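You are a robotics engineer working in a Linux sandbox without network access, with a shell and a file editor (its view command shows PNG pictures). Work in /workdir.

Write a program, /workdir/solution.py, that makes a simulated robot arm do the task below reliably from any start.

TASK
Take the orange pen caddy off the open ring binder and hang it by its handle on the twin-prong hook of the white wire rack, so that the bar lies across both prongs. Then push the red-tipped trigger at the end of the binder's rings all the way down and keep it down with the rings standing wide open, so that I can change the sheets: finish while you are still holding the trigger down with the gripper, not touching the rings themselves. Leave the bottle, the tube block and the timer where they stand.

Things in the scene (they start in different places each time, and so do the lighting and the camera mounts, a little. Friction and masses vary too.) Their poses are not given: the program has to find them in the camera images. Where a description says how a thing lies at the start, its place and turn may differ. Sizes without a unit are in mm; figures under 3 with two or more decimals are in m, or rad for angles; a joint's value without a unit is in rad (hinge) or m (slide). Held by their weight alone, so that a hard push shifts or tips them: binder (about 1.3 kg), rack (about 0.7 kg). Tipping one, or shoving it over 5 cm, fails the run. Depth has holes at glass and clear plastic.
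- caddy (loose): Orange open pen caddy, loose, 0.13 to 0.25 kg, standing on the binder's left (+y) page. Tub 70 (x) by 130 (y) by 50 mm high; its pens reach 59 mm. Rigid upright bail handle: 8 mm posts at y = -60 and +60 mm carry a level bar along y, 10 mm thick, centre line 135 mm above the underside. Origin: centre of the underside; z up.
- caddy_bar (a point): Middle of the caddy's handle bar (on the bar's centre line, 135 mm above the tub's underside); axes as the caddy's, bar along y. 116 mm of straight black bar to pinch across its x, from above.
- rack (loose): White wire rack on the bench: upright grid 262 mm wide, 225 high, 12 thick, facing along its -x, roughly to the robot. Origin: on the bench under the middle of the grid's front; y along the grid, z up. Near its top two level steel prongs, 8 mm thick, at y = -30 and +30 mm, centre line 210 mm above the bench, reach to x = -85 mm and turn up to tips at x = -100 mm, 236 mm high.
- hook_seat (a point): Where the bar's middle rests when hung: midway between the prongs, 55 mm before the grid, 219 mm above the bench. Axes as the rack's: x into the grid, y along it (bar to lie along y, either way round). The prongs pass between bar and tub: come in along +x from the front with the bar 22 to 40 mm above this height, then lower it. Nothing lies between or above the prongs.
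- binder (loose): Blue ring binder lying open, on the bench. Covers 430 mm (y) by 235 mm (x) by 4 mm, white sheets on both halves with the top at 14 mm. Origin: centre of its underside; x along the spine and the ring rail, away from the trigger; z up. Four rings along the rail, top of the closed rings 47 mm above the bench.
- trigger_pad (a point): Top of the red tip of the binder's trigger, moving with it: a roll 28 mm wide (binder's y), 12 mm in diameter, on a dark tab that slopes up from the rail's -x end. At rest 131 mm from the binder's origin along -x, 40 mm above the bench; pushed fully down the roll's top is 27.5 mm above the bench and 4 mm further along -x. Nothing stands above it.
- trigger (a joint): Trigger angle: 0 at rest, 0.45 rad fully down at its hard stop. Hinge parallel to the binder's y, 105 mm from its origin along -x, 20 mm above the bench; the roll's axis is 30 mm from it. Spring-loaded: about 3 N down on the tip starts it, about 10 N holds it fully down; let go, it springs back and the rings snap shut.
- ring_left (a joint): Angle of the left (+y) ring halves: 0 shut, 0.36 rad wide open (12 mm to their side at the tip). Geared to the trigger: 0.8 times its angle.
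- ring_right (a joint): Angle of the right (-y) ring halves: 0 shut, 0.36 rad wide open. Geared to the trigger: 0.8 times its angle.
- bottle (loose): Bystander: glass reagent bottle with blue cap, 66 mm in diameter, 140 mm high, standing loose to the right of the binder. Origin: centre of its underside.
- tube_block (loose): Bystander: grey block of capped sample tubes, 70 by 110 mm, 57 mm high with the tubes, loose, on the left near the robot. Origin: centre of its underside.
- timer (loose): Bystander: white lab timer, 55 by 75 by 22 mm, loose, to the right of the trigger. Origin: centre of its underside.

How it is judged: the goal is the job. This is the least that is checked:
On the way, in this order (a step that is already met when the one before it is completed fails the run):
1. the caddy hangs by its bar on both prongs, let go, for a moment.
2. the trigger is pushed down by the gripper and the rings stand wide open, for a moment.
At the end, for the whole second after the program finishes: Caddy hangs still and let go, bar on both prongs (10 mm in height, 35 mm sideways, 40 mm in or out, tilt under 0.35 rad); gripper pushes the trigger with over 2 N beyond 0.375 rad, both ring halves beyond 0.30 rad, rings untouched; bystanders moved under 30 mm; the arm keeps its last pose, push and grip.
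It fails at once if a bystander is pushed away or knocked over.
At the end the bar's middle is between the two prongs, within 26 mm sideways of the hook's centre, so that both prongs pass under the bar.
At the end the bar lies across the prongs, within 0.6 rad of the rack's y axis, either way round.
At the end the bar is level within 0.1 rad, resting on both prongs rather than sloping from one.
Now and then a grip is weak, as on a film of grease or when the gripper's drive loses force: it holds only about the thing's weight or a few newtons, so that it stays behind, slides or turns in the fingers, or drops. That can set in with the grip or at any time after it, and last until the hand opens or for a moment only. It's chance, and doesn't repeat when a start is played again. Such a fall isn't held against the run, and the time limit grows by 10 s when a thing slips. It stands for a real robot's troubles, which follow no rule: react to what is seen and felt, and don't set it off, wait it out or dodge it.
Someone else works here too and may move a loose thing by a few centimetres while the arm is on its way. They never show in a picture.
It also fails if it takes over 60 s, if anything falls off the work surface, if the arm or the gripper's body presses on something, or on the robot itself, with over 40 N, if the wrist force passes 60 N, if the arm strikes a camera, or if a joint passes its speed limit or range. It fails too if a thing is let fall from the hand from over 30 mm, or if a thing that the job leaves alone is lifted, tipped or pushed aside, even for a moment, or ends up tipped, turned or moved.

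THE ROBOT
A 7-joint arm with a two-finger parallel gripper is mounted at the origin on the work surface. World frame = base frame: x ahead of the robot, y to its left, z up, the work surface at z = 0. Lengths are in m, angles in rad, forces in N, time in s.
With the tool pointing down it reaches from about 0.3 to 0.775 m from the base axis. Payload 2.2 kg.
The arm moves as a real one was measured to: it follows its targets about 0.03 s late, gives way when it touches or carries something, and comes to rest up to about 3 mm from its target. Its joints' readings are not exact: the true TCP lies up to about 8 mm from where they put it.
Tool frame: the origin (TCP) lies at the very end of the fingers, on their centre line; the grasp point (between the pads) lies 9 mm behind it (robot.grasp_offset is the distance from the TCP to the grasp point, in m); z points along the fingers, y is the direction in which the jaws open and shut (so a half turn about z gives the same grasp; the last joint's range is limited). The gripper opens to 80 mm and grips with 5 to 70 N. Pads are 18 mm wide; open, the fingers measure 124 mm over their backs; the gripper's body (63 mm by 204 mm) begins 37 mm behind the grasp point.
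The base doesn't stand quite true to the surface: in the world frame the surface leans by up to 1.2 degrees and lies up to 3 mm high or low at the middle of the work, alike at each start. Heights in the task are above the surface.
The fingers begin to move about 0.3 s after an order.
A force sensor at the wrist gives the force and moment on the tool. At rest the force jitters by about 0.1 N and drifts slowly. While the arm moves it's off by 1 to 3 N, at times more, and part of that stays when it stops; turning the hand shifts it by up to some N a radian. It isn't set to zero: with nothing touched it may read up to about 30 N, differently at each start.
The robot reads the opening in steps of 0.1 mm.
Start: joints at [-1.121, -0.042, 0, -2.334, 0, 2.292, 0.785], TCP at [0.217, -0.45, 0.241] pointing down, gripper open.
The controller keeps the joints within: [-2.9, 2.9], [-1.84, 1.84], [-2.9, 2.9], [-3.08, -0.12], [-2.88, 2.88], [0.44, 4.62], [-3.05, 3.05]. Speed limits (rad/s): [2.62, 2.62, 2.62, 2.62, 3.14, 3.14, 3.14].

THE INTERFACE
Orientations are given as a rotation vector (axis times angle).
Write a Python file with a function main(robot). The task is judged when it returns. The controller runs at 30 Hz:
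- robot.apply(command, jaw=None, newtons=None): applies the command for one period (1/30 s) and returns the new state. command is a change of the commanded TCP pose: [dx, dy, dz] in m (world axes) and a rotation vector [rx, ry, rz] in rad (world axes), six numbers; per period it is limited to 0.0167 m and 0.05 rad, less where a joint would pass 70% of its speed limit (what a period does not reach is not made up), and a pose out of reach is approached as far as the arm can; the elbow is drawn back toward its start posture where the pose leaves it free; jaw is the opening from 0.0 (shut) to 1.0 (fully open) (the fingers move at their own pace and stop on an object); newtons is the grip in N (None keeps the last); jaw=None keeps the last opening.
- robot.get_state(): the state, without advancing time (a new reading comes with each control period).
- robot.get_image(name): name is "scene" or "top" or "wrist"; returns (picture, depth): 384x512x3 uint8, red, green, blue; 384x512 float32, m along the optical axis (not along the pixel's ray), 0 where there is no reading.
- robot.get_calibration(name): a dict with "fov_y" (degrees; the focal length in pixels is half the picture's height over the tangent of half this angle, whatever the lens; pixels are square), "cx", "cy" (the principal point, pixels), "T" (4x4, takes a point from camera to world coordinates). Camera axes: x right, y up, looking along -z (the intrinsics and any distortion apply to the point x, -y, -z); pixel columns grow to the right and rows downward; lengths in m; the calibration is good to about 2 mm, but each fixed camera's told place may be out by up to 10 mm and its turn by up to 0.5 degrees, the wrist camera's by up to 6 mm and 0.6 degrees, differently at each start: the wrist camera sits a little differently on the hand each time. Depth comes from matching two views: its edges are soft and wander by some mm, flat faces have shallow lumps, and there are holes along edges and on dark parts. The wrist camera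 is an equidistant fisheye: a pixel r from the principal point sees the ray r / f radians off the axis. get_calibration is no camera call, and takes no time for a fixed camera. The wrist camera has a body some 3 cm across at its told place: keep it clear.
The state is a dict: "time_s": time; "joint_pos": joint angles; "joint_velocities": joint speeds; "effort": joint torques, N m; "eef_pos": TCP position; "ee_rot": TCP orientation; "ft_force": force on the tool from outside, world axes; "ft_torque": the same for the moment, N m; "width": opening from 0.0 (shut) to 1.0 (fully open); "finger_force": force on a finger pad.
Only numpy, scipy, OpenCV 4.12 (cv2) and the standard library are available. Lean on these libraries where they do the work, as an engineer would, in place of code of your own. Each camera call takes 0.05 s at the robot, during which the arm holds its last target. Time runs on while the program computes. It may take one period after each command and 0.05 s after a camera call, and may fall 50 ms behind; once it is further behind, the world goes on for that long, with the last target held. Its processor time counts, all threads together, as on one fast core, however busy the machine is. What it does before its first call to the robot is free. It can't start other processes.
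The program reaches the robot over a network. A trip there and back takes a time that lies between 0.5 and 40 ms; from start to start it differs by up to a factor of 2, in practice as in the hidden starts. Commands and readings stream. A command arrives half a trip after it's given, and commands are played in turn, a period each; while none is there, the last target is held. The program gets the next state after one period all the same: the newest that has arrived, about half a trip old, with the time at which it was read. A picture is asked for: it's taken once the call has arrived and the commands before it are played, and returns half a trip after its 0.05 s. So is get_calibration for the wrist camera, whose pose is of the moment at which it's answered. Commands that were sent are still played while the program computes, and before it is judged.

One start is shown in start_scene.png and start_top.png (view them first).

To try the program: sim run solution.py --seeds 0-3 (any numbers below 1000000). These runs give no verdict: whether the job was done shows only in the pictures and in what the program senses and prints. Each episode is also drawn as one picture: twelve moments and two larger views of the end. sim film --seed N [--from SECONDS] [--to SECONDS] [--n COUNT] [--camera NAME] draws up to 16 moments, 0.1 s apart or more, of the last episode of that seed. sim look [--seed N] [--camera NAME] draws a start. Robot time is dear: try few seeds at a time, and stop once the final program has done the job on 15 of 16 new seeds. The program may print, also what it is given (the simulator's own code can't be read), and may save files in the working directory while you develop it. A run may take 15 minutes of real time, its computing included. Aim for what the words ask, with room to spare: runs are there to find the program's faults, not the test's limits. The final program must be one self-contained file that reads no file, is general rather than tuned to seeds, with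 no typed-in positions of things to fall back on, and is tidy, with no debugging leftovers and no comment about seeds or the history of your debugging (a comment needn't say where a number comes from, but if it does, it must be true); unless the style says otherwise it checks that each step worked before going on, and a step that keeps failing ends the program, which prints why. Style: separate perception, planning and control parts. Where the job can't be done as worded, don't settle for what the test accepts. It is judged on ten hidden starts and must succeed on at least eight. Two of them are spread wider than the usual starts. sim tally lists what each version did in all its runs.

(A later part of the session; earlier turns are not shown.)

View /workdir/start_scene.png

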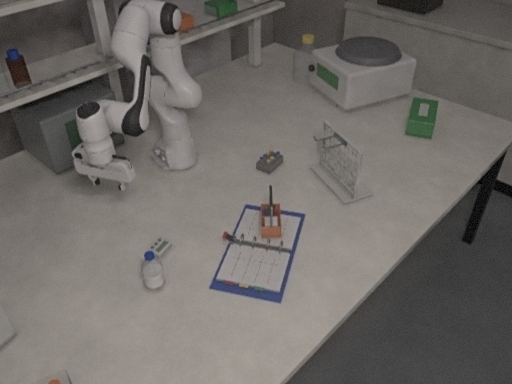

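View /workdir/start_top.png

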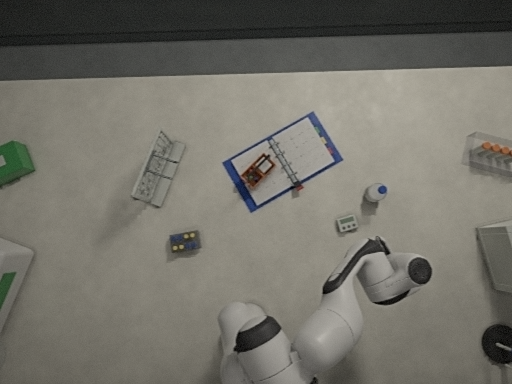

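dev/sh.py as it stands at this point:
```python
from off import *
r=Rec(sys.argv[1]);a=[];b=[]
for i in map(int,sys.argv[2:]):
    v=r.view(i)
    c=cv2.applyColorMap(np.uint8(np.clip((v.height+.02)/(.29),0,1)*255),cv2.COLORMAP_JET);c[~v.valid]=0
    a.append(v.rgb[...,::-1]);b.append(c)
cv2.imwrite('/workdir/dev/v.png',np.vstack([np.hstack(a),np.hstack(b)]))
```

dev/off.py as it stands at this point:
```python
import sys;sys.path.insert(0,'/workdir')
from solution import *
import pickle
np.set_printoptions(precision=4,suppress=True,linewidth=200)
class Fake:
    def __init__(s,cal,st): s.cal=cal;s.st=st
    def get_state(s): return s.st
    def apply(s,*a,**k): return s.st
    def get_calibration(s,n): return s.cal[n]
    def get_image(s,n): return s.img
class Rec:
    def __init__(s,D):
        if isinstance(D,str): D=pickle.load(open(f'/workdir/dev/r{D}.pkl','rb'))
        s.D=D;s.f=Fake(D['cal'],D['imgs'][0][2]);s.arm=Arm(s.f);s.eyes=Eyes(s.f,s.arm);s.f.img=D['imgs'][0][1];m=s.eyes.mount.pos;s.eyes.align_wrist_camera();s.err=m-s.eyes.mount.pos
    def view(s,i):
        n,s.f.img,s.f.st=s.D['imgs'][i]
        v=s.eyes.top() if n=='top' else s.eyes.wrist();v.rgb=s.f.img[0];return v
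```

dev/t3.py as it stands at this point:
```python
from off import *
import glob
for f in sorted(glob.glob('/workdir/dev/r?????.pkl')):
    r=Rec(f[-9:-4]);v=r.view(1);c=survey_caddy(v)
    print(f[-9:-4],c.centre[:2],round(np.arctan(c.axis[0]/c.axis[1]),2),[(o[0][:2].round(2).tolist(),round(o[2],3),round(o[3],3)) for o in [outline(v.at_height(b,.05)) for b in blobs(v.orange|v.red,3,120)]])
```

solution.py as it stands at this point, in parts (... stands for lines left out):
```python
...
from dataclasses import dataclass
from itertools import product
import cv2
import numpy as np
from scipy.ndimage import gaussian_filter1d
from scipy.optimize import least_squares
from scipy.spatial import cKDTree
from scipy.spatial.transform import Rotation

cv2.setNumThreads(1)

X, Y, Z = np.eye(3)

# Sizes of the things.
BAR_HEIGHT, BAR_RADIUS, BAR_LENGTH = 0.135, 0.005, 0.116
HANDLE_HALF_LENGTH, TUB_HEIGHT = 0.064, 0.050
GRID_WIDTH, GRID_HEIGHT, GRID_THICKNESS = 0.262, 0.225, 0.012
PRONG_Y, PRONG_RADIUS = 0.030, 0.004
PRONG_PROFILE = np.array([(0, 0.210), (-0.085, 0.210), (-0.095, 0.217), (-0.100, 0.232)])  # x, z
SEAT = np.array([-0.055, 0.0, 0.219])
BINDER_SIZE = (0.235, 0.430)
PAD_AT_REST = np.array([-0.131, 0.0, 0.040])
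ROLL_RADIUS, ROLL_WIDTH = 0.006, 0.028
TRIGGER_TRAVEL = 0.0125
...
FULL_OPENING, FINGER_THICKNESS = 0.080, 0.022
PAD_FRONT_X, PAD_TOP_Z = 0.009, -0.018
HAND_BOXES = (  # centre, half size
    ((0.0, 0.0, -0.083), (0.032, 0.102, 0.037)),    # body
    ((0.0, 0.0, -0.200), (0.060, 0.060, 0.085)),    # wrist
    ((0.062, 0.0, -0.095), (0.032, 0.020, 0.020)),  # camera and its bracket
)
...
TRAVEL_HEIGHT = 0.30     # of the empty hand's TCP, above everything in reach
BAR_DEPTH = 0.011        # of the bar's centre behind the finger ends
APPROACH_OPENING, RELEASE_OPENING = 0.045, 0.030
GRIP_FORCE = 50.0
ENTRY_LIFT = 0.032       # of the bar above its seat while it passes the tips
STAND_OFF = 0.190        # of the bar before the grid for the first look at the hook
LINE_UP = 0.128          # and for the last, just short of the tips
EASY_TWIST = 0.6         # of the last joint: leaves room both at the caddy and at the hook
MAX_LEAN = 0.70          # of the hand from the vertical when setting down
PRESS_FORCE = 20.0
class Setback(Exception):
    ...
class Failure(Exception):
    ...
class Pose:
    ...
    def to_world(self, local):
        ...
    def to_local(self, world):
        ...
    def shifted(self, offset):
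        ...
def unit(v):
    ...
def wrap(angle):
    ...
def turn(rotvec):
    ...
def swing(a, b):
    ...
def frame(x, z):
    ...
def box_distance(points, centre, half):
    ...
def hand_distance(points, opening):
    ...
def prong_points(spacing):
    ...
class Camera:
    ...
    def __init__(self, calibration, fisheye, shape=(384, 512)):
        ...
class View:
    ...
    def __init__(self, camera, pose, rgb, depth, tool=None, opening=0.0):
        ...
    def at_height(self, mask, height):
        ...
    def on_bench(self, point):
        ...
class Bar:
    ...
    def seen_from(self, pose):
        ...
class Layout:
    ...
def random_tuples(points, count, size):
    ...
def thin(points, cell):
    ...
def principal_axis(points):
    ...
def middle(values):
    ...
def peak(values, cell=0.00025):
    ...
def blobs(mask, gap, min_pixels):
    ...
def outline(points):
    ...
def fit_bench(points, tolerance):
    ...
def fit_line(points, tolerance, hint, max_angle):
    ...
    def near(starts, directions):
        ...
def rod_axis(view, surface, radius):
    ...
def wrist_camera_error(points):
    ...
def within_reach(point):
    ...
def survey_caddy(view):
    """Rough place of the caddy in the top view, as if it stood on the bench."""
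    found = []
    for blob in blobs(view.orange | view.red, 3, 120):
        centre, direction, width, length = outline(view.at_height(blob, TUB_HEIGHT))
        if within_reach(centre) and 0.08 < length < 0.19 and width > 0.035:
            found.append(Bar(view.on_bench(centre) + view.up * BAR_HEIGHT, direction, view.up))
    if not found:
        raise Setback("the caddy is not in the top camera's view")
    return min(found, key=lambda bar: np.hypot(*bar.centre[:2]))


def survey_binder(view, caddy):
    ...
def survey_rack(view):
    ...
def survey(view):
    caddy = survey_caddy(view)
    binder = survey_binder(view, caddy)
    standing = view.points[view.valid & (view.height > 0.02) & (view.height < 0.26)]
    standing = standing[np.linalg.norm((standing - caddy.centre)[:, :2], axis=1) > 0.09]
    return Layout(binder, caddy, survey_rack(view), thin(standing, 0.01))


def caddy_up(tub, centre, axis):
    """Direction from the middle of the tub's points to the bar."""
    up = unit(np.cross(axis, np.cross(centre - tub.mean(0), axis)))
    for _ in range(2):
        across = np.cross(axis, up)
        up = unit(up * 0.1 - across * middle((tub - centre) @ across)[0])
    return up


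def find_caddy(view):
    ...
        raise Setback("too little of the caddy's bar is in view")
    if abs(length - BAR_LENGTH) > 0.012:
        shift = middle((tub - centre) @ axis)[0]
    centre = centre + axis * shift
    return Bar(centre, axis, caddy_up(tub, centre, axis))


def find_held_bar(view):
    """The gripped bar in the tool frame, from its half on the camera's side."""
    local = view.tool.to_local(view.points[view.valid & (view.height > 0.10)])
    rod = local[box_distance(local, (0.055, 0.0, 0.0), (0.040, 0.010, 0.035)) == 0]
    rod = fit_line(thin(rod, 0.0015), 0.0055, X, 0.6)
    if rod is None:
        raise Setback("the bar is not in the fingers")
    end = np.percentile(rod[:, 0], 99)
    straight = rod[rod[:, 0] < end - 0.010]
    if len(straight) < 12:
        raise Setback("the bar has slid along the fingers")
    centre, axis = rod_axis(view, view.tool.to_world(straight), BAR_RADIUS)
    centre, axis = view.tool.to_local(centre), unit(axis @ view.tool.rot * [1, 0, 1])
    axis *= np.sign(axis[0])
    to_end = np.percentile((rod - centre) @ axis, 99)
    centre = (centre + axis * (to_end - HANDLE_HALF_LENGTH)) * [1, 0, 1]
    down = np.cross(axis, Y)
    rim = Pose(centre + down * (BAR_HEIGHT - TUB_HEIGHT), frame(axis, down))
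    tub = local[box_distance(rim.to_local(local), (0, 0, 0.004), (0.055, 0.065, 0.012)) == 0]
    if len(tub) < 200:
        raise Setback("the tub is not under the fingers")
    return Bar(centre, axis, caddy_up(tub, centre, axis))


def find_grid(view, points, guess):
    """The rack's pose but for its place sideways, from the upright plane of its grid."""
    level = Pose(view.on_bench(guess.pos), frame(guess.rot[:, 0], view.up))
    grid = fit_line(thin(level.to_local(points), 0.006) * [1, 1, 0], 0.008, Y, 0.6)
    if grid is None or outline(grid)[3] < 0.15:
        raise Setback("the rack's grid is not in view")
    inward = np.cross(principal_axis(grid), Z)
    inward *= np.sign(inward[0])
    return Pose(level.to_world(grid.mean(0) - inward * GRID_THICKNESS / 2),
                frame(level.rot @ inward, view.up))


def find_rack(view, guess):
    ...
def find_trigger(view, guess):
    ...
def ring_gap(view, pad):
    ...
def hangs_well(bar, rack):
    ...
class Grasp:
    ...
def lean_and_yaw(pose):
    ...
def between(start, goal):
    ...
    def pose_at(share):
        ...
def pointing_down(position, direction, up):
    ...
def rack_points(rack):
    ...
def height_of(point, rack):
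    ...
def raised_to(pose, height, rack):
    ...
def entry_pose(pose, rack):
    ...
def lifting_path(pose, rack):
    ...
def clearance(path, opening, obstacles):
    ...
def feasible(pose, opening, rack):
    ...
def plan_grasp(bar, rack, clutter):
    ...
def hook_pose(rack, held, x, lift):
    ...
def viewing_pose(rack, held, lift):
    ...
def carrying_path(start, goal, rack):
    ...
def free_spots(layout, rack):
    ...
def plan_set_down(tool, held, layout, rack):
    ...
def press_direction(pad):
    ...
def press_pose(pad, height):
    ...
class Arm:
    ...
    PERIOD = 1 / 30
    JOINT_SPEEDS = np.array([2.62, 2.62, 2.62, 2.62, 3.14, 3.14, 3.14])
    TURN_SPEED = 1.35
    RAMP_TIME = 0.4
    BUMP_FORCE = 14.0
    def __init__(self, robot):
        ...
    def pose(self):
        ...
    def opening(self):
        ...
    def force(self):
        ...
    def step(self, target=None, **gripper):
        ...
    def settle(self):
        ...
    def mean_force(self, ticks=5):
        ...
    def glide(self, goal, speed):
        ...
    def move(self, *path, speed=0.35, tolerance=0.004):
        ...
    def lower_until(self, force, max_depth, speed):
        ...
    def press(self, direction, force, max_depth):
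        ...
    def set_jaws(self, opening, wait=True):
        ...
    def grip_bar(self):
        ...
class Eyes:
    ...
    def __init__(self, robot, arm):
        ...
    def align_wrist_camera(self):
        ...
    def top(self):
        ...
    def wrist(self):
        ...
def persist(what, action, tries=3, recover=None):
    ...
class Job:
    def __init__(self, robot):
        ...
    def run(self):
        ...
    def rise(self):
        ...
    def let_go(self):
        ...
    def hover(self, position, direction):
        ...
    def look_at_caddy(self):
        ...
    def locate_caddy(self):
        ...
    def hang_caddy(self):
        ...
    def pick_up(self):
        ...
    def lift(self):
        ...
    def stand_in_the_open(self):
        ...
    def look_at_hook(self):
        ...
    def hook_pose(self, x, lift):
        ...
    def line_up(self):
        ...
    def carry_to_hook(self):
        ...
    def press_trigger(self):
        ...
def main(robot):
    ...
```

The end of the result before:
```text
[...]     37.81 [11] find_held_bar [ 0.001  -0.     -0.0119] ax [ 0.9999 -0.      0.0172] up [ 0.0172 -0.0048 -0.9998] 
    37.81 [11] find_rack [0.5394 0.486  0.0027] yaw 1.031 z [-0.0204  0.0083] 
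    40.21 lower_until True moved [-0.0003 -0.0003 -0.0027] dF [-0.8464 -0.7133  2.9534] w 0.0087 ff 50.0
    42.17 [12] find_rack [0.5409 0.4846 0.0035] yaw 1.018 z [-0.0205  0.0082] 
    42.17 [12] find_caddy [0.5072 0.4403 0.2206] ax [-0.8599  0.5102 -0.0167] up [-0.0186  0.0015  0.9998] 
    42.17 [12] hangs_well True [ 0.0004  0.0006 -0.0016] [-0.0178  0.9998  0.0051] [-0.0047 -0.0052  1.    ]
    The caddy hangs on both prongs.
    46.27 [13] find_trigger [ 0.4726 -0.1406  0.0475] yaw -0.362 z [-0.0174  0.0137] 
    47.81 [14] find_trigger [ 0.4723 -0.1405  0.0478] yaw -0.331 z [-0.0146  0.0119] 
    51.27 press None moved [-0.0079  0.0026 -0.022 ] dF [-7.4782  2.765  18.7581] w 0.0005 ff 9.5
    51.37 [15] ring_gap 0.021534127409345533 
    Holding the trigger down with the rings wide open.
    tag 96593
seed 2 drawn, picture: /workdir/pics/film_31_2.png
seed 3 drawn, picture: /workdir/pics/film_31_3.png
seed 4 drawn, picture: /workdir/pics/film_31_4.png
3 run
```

```bash
cd /workdir; python3 dev/sh.py 96605 6 7 8 14; mv dev/v.png dev/v1.png; python3 dev/sh.py 52870 7 8;  sim film --seed 2 --from 17 --to 33 --n 16; cp pics/$(ls -t pics|head -1) dev/f1.png; cat > dev/q.py <<'E'
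from off import *
D=pickle.load(open(f'/workdir/dev/r{sys.argv[1]}.pkl','rb'));t0,t1=map(float,sys.argv[2:4]);k=int(sys.argv[4])
for i,(c,kw,s) in enumerate(D['log']):
    if t0<=s['time_s']<=t1 and i%k==0: print(f"{s['time_s']:.2f}",np.round(s['eef_pos']*1e3),np.round(s['joint_pos'],2),np.round(s['ft_force'],1),np.round(abs(s['joint_velocities']).max(),2),abs(s['joint_velocities']).argmax()+1)
E
python3 dev/q.py 96605 17 33 10
```

View /workdir/dev/v1.png

View /workdir/dev/v.png

View /workdir/dev/f1.png

```text
picture: /workdir/pics/part_3_2.png
17.18 [519. 370. 304.] [ 0.61  0.27  0.01 -1.75 -0.02  2.04 -1.01] [-1.7 -1.6 -7. ] 0.2 7
17.52 [526. 314. 305.] [ 0.59  0.2  -0.05 -1.85 -0.01  2.06 -0.77] [-0.3 -1.5 -6.9] 0.96 7
17.85 [531. 241. 304.] [ 0.54  0.11 -0.11 -1.97 -0.    2.1  -0.44] [-1.3 -0.1 -5.9] 0.97 7
18.18 [536. 167. 305.] [ 0.47  0.05 -0.17 -2.05  0.    2.11 -0.11] [ 1.7 -3.  -6.8] 0.96 7
18.52 [541.  93. 305.] [ 0.39  0.01 -0.22 -2.1  -0.    2.12  0.21] [ 1.4  1.3 -9.5] 0.95 7
18.85 [546.  19. 305.] [ 0.29  0.   -0.26 -2.11 -0.01  2.12  0.52] [ 1.4 -0.3 -7.5] 0.94 7
19.18 [550. -54. 305.] [ 0.19  0.02 -0.29 -2.09 -0.01  2.12  0.82] [-0.2 -2.4 -6.5] 0.74 7
19.52 [552. -71. 305.] [ 0.15  0.03 -0.28 -2.07 -0.    2.12  0.9 ] [-0.  -1.3 -6.7] 0.11 3
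19.85 [549. -71. 232.] [ 0.11  0.12 -0.24 -2.16  0.02  2.28  0.88] [-1.7 -2.9 -7.8] 0.95 6
20.18 [552. -71. 190.] [ 0.08  0.19 -0.21 -2.19  0.04  2.4   0.87] [ 0.1 -1.3 -6.2] 0.09 2
20.52 [550. -70. 191.] [ 0.06  0.19 -0.19 -2.2   0.04  2.39  0.87] [-0.3 -1.7 -7.1] 0.07 1
20.91 [550. -70. 190.] [ 0.04  0.19 -0.17 -2.2   0.03  2.39  0.88] [-0.2 -1.8 -6.9] 0.03 3
21.24 [548. -72. 158.] [ 0.02  0.24 -0.14 -2.22  0.03  2.47  0.89] [-1.7  0.5 -6. ] 0.67 6
21.57 [547. -75.  83.] [-0.01  0.4  -0.12 -2.23  0.05  2.64  0.89] [-1.3 -2.3 -8.8] 0.2 6
21.91 [548. -74.  84.] [-0.02  0.4  -0.11 -2.23  0.05  2.65  0.89] [ 0.1 -2.  -6.8] 0.04 1
22.24 [548. -74.  83.] [-0.03  0.4  -0.1  -2.23  0.04  2.65  0.9 ] [ 0.  -1.9 -6.9] 0.03 1
22.63 [548. -74.  83.] [-0.04  0.4  -0.09 -2.23  0.04  2.65  0.9 ] [ 0.1 -2.  -5.9] 0.04 3
22.97 [547. -74.  56.] [-0.06  0.46 -0.07 -2.22  0.03  2.7   0.89] [-1.  -1.9 -8.5] 0.14 2
23.30 [549. -74.  55.] [-0.07  0.46 -0.06 -2.22  0.02  2.71  0.89] [-0.4 -1.6 -6.7] 0.02 1
23.63 [549. -74.  55.] [-0.07  0.46 -0.06 -2.22  0.02  2.71  0.89] [-0.4 -1.8 -6.6] 0.02 5
23.97 [548. -74.  55.] [-0.08  0.46 -0.05 -2.22  0.02  2.71  0.89] [-0.5 -1.8 -6.7] 0.01 1
24.30 [546. -74.  48.] [-0.08  0.48 -0.05 -2.22  0.01  2.72  0.9 ] [-0.2 -1.9 -7. ] 0.06 6
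24.63 [544. -73.  44.] [-0.08  0.48 -0.04 -2.23  0.01  2.73  0.9 ] [-2.8 -1.5 -0.4] 0.05 6
24.97 [541. -73.  38.] [-0.09  0.49 -0.04 -2.23  0.01  2.74  0.9 ] [-5.7 -0.1  2.3] 0.03 2
25.30 [540. -72.  33.] [-0.09  0.5  -0.04 -2.23  0.    2.75  0.9 ] [-8.1  0.   7.4] 0.01 6
25.63 [540. -72.  33.] [-0.09  0.5  -0.04 -2.23  0.    2.75  0.91] [-8.8  0.  10.9] 0.01 5
25.97 [540. -72.  33.] [-0.09  0.5  -0.03 -2.23  0.    2.75  0.91] [-9.5  0.2 12.4] 0.01 5
Traceback (most recent call last):
  File "/workdir/dev/sh.py", line 4, in <module>
    v=r.view(i)
  File "/workdir/dev/off.py", line 16, in view
    n,s.f.img,s.f.st=s.D['imgs'][i]
                     ~~~~~~~~~~~^^^
IndexError: list index out of range
```

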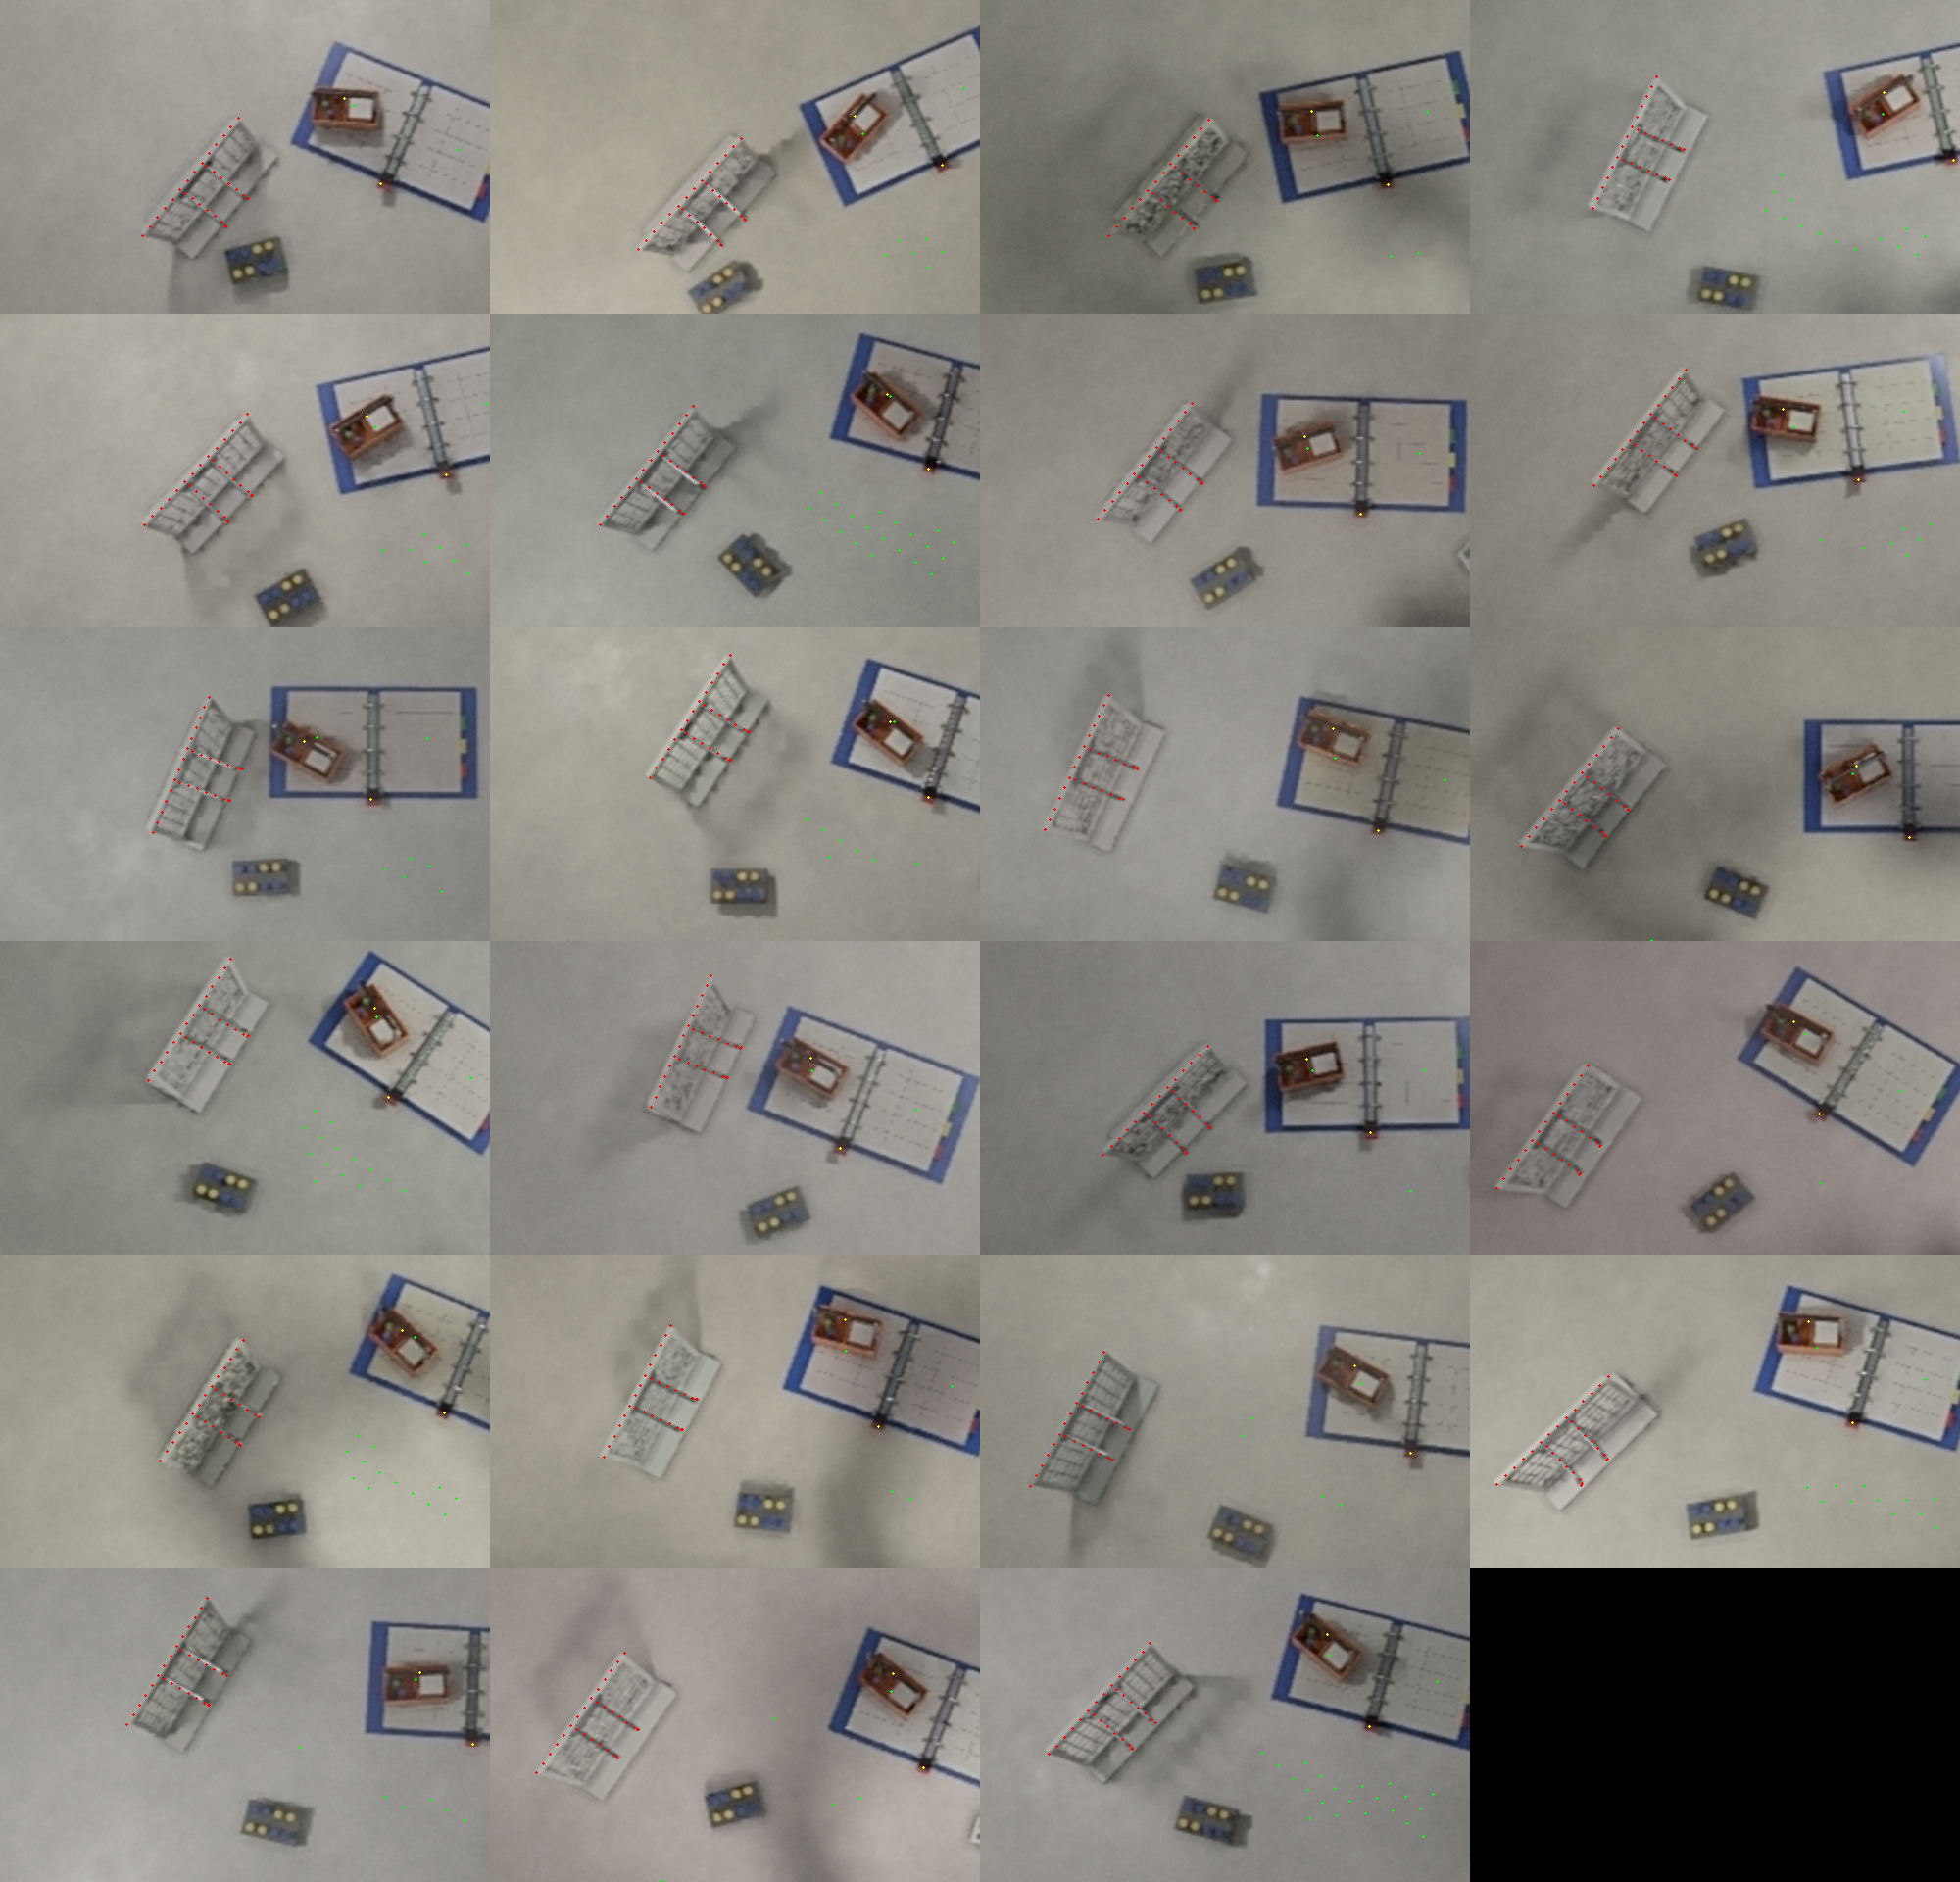

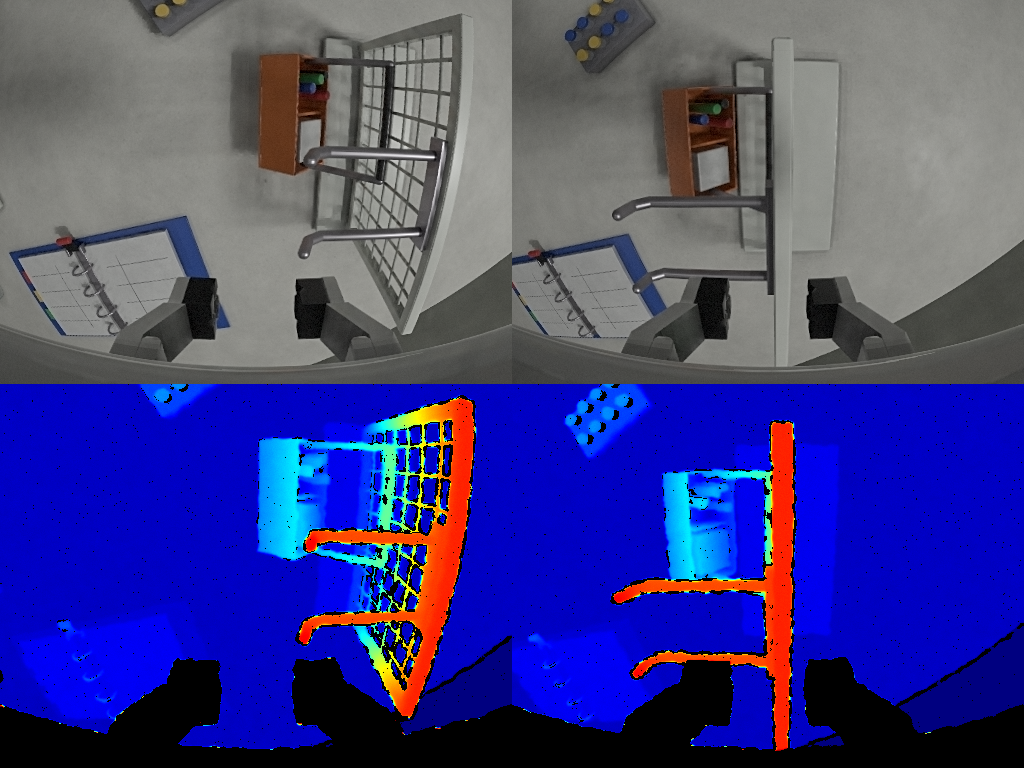

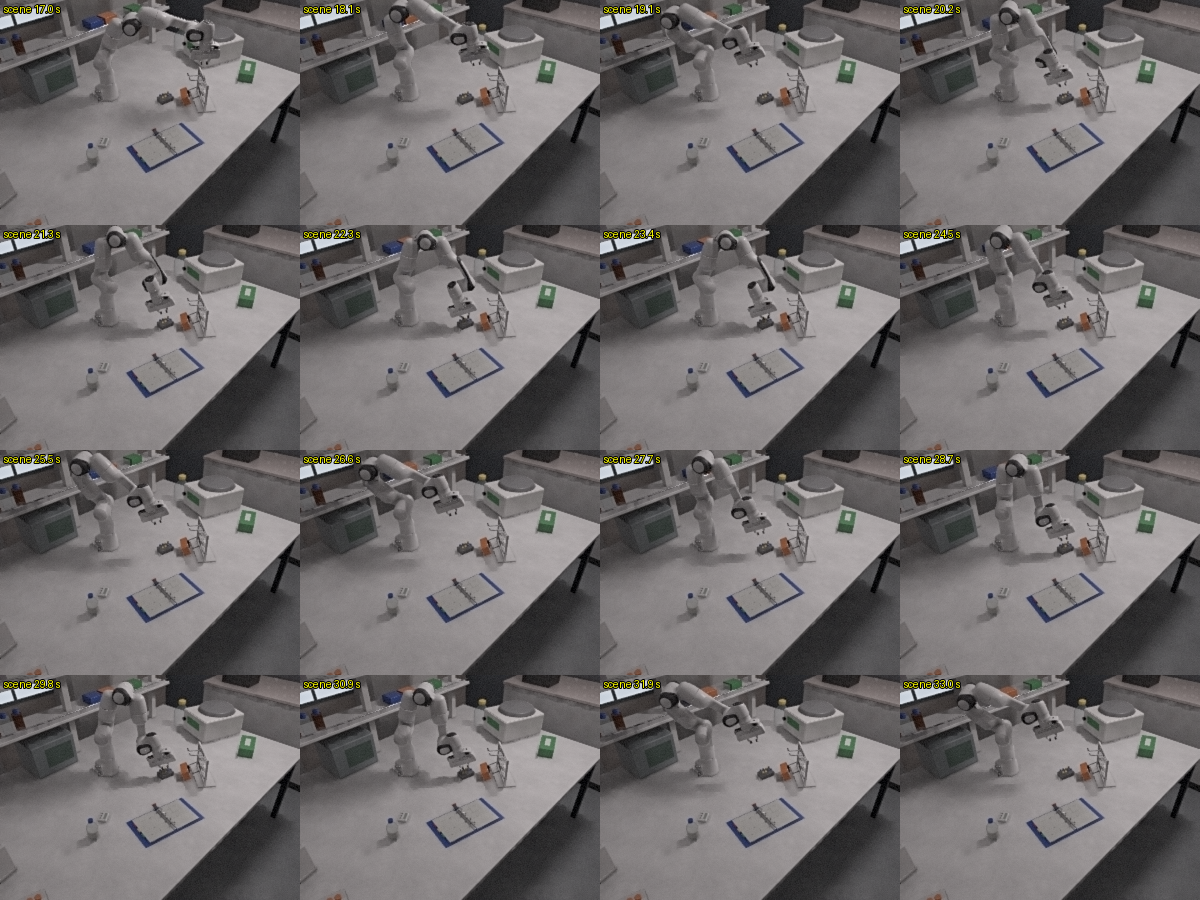

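```bash
cd /workdir; python3 - <<'E'
exec(open('dev/ed.py').read())
between("def caddy_up","def find_held_bar",'''def fit_tub(tub, centre, axis):
    """The caddy's up that best lays its tub on the points, and the share of them it explains."""
    tub = tub[::1 + len(tub) // 500] - centre
    mean_up = unit(np.cross(axis, np.cross(axis, tub.mean(0))))
    ups = Rotation.from_rotvec(np.outer(np.arange(-0.4, 0.4, 0.005), axis)).apply(mean_up)
    local = np.abs(np.dstack([np.cross(ups, axis) @ tub.T, np.tile(tub @ axis, (len(ups), 1)),
                              ups @ tub.T + BAR_HEIGHT - TUB_HALF[2]]))
    from_walls = np.abs(TUB_HALF - 0.002 - local).min(-1)
    misfit = np.hypot(from_walls, box_distance(local, 0, TUB_HALF))
    best = np.argmin(np.minimum(misfit, 0.005).mean(1))
    return ups[best], np.mean(misfit[best] < 0.005)


def find_caddy(view):
    """The caddy in a wrist view, in any attitude: the black rod that fits the orange tub."""
    parts = [part for part in blobs(view.orange & view.valid & (view.height > 0.008), 15, 400)
             if within_reach(np.median(view.points[part], 0))]
    if not parts:
        raise Setback("the caddy is not in view")
    tub = view.points[parts[0]]
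    tub = tub[np.linalg.norm(tub - np.median(tub, 0), axis=1) < 0.12]
    even = thin(tub, 0.004)
    lengthwise = principal_axis(even)
    dark = thin(view.points[view.dark & view.valid & (view.height > 0.012)], 0.002)
    along = (dark - even.mean(0)) @ lengthwise
    away = np.linalg.norm(np.cross(dark - even.mean(0), lengthwise), axis=1)
    dark = dark[(np.abs(along) < 0.10) & (away > 0.065) & (away < 0.135)]
    found = []
    for _ in range(6):
        rod = fit_line(dark[::1 + len(dark) // 1500], 0.006, lengthwise, 0.5)
        if rod is None:
            break
        centre, axis = rod_axis(view, rod, BAR_RADIUS)
        dark = dark[np.linalg.norm(np.cross(dark - centre, axis), axis=1) > 0.014]
        shift, length = middle((rod - centre) @ axis)
        if abs(length - BAR_LENGTH) > 0.012:
            shift = middle((even - centre) @ axis)[0]
        centre = centre + axis * shift
        up, share = fit_tub(tub, centre, axis)
        if length > 0.6 * BAR_LENGTH and share > 0.6:
            found.append((share, Bar(centre, axis, up)))
    if not found:
        raise Setback("the caddy's bar is not in view")
    return max(found, key=lambda f: f[0])[1]


''')
between("    down = np.cross(axis, Y)","def find_grid",'''    tub = view.tool.to_local(view.points[view.valid & view.orange])
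    tub = tub[np.linalg.norm(tub - centre, axis=1) < 0.16]
    up, share = fit_tub(tub, centre, axis) if len(tub) > 200 else (None, 0)
    if share < 0.5:
        raise Setback("the tub is not under the fingers")
    return Bar(centre, axis, up)


''')
rep("""    local = view.tool.to_local(view.points[view.valid & (view.height > 0.10)])
""","""    local = view.tool.to_local(view.points[view.valid & (view.height > 0.15)])
""")
rep("HANDLE_HALF_LENGTH, TUB_HEIGHT = 0.064, 0.050","HANDLE_HALF_LENGTH = 0.064\nTUB_HALF = np.array([0.035, 0.065, 0.025])")
rep("view.at_height(blob, TUB_HEIGHT)","view.at_height(blob, 2 * TUB_HALF[2])")
save()
E
cat > dev/t3.py <<'E'
from off import *
import glob,time,solution as S
ft=S.fit_tub
def g(*a):
    o=ft(*a);sh.append(round(float(o[1]),2));return o
S.fit_tub=g
for t in '52870 56038 96593 96605 20358 73128 94674'.split():
    r=Rec(t)
    for i in range(2,len(r.D['imgs'])):
        w=r.D['imgs'][i][2]['width']
        if w<.05: continue
        v=r.view(i);sh=[];t0=time.time()
        try:
            b=find_held_bar(v) if w<.2 else find_caddy(v)
            print(t,i,'H' if w<.2 else 'C',b.centre,b.up-(0 if w<.2 else v.up),sh,round(time.time()-t0,2))
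        except Setback as e: print(t,i,e,sh)
E
python3 dev/t3.py
```

```text
52870 2 C [ 0.6353 -0.0555  0.1575] [-0.0038  0.0043 -0.0001] [0.79, 0.35, 0.09] 0.07
52870 3 C [ 0.6358 -0.0547  0.1572] [-0.0046 -0.0005 -0.0001] [0.81, 0.12, 0.32, 0.15] 0.08
52870 4 H [ 0.0008 -0.     -0.0123] [ 0.0003  0.0048 -1.    ] [0.81] 0.02
52870 5 H [ 0.0008 -0.     -0.0122] [ 0.0001  0.0075 -1.    ] [0.8] 0.02
52870 6 H [ 0.0009 -0.     -0.0123] [ 0.0014  0.0048 -1.    ] [0.8] 0.02
52870 7 C [0.5693 0.3428 0.1159] [ 0.4083  0.6692 -0.3811] [0.47, 0.91, 0.3, 0.49, 0.72, 0.39] 0.09
52870 8 C [0.5668 0.3414 0.1169] [ 0.4003  0.6554 -0.3594] [0.81, 0.36, 0.26, 0.34, 0.42] 0.07
52870 9 C [0.5697 0.3408 0.1168] [ 0.4138  0.6543 -0.3665] [0.78, 0.34, 0.27, 0.24, 0.47] 0.07
52870 10 C [0.5662 0.3428 0.117 ] [ 0.3874  0.6677 -0.3645] [0.78, 0.37, 0.27, 0.5, 0.38] 0.07
52870 11 C [0.5662 0.343  0.1167] [ 0.3884  0.6684 -0.3661] [0.8, 0.36, 0.27, 0.36, 0.39] 0.08
56038 2 C [0.6475 0.0018 0.1564] [-0.0018  0.0003 -0.    ] [0.79, 0.26] 0.05
56038 3 C [0.6476 0.0018 0.1565] [-0.0061 -0.0017 -0.0001] [0.79, 0.36, 0.29] 0.06
56038 4 H [ 0.0013 -0.     -0.0126] [ 0.0099  0.0024 -0.9999] [0.83] 0.03
56038 5 H [ 0.0014 -0.     -0.0128] [ 0.0153  0.0028 -0.9999] [0.82] 0.03
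56038 6 C [0.4342 0.1841 0.0641] [-0.3151 -0.9323 -0.8068] [0.98, 0.6, 0.41, 0.77, 0.74, 0.74] 0.13
56038 7 C [0.4336 0.1838 0.0641] [-0.3139 -0.932  -0.8039] [0.72, 0.47, 0.29, 0.3, 0.35, 0.2] 0.11
56038 8 C [0.4918 0.169  0.1397] [-0.0009  0.0489 -0.0014] [0.7, 0.32] 0.04
56038 9 C [0.4939 0.168  0.1401] [ 0.0081  0.0584 -0.0019] [0.78, 0.26, 0.2] 0.06
56038 10 H [-0.0022 -0.     -0.0118] [ 0.0165 -0.0555 -0.9983] [0.84] 0.02
56038 11 H [-0.002  -0.     -0.0121] [ 0.024  -0.0582 -0.998 ] [0.85] 0.02
56038 12 H [-0.002 -0.    -0.012] [ 0.0212 -0.0588 -0.998 ] [0.83] 0.02
56038 13 C [0.5186 0.4327 0.2202] [ 0.0147  0.0128 -0.    ] [0.76, 0.39, 0.34, 0.12, 0.38, 0.43] 0.1
96593 2 C [ 0.6427 -0.0742  0.158 ] [-0.006   0.0011 -0.0001] [0.78, 0.33] 0.04
96593 3 C [ 0.6424 -0.0744  0.1575] [-0.009   0.0015 -0.0002] [0.83, 0.33, 0.32] 0.07
96593 4 H [-0.0009 -0.     -0.0101] [-0.0421  0.0159 -0.999 ] [0.81] 0.03
96593 5 H [-0.0009 -0.     -0.0098] [-0.0445  0.008  -0.999 ] [0.81] 0.04
96593 6 C [0.4349 0.4062 0.1359] [-0.0027 -0.0041 -0.    ] [0.77, 0.12, 0.16, 0.25, 0.27] 0.09
96593 7 C [0.4335 0.4078 0.1352] [0.0064 0.0002 0.0001] [0.79, 0.29, 0.24, 0.49, 0.51, 0.18] 0.11
96593 8 C [0.2441 0.3859 0.1341] [-0.0031 -0.0002 -0.0001] [0.68, 0.23] 0.04
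96593 9 C [0.2438 0.3858 0.1335] [-0.0035 -0.0055 -0.    ] [0.77] 0.04
96593 10 H [ 0.0008 -0.     -0.0117] [ 0.01   -0.0062 -0.9999] [0.81] 0.03
96593 11 H [ 0.001  -0.     -0.0119] [ 0.0172 -0.0081 -0.9998] [0.82] 0.03
96593 12 C [0.5066 0.4404 0.2204] [-0.0011 -0.0129  0.    ] [0.83, 0.39, 0.57, 0.21, 0.32, 0.28] 0.13
96605 2 C [0.7103 0.0165 0.1572] [0.0006 0.0002 0.    ] [0.76, 0.31, 0.21, 0.21, 0.22] 0.1
96605 3 C [0.7085 0.0165 0.1572] [-0.0082 -0.0032 -0.0002] [0.81, 0.11, 0.31, 0.26, 0.26, 0.22] 0.13
96605 4 H [ 0.0028 -0.     -0.0129] [ 0.0115  0.005  -0.9999] [0.81] 0.03
96605 5 H [ 0.0029 -0.     -0.0128] [ 0.0059  0.0071 -1.    ] [0.79] 0.03
96605 6 C [0.5193 0.3719 0.2208] [ 0.0008 -0.006   0.    ] [0.8, 0.36, 0.49, 0.55, 0.37, 0.4] 0.1
20358 2 C [ 0.6755 -0.0851  0.1579] [-0.0073  0.0027 -0.0002] [0.79, 0.11, 0.25, 0.28, 0.32, 0.32] 0.09
20358 3 C [ 0.6753 -0.0846  0.1581] [-0.0039 -0.0032 -0.    ] [0.81, 0.34, 0.14, 0.3, 0.27] 0.17
20358 4 C [0.5233 0.0334 0.1401] [-0.005  -0.0072 -0.0001] [0.68, 0.26] 0.04
20358 5 C [0.5231 0.0323 0.1401] [-0.0006 -0.0036  0.    ] [0.75, 0.28] 0.04
20358 6 H [ 0.002  -0.     -0.0119] [ 0.0081 -0.0025 -1.    ] [0.84] 0.02
20358 7 H [ 0.0021 -0.     -0.0118] [ 0.0065  0.0011 -1.    ] [0.83] 0.02
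20358 8 C [0.4858 0.3014 0.2207] [0.004  0.003  0.0001] [0.77, 0.51, 0.53, 0.4, 0.54, 0.49] 0.11
73128 2 C [0.5968 0.0887 0.155 ] [-0.0133 -0.008  -0.0001] [0.74, 0.34, 0.26] 0.08
73128 3 C [0.5984 0.0908 0.1547] [-0.004  -0.0007 -0.    ] [0.81, 0.28, 0.32, 0.12] 0.09
73128 4 H [-0.0005 -0.     -0.0126] [ 0.0253  0.0021 -0.9997] [0.81] 0.02
73128 5 H [-0.0004  0.     -0.0125] [ 0.026  -0.0004 -0.9997] [0.8] 0.02
73128 6 C [0.5852 0.2601 0.2228] [ 0.0029 -0.0089  0.0002] [0.8, 0.36, 0.26, 0.31, 0.27, 0.56] 0.1
94674 2 C [0.7053 0.0226 0.1587] [-0.0173  0.0006 -0.0004] [0.76, 0.29] 0.04
94674 3 C [0.7059 0.0222 0.1576] [-0.0107 -0.0022 -0.0002] [0.79, 0.27, 0.11] 0.1
94674 4 C [0.706  0.0187 0.1587] [-0.0127 -0.0035 -0.0002] [0.76, 0.26] 0.04
94674 5 C [0.7064 0.0191 0.1575] [-0.0121 -0.0077 -0.0001] [0.83, 0.26] 0.07
94674 6 H [ 0.0012 -0.     -0.0119] [ 0.0137  0.0058 -0.9999] [0.82] 0.03
94674 7 H [ 0.0012 -0.     -0.0119] [ 0.0155  0.0023 -0.9999] [0.87] 0.02
94674 8 C [0.4468 0.4295 0.22  ] [0.0074 0.0034 0.    ] [0.83, 0.37, 0.19, 0.26, 0.28, 0.54] 0.09
```

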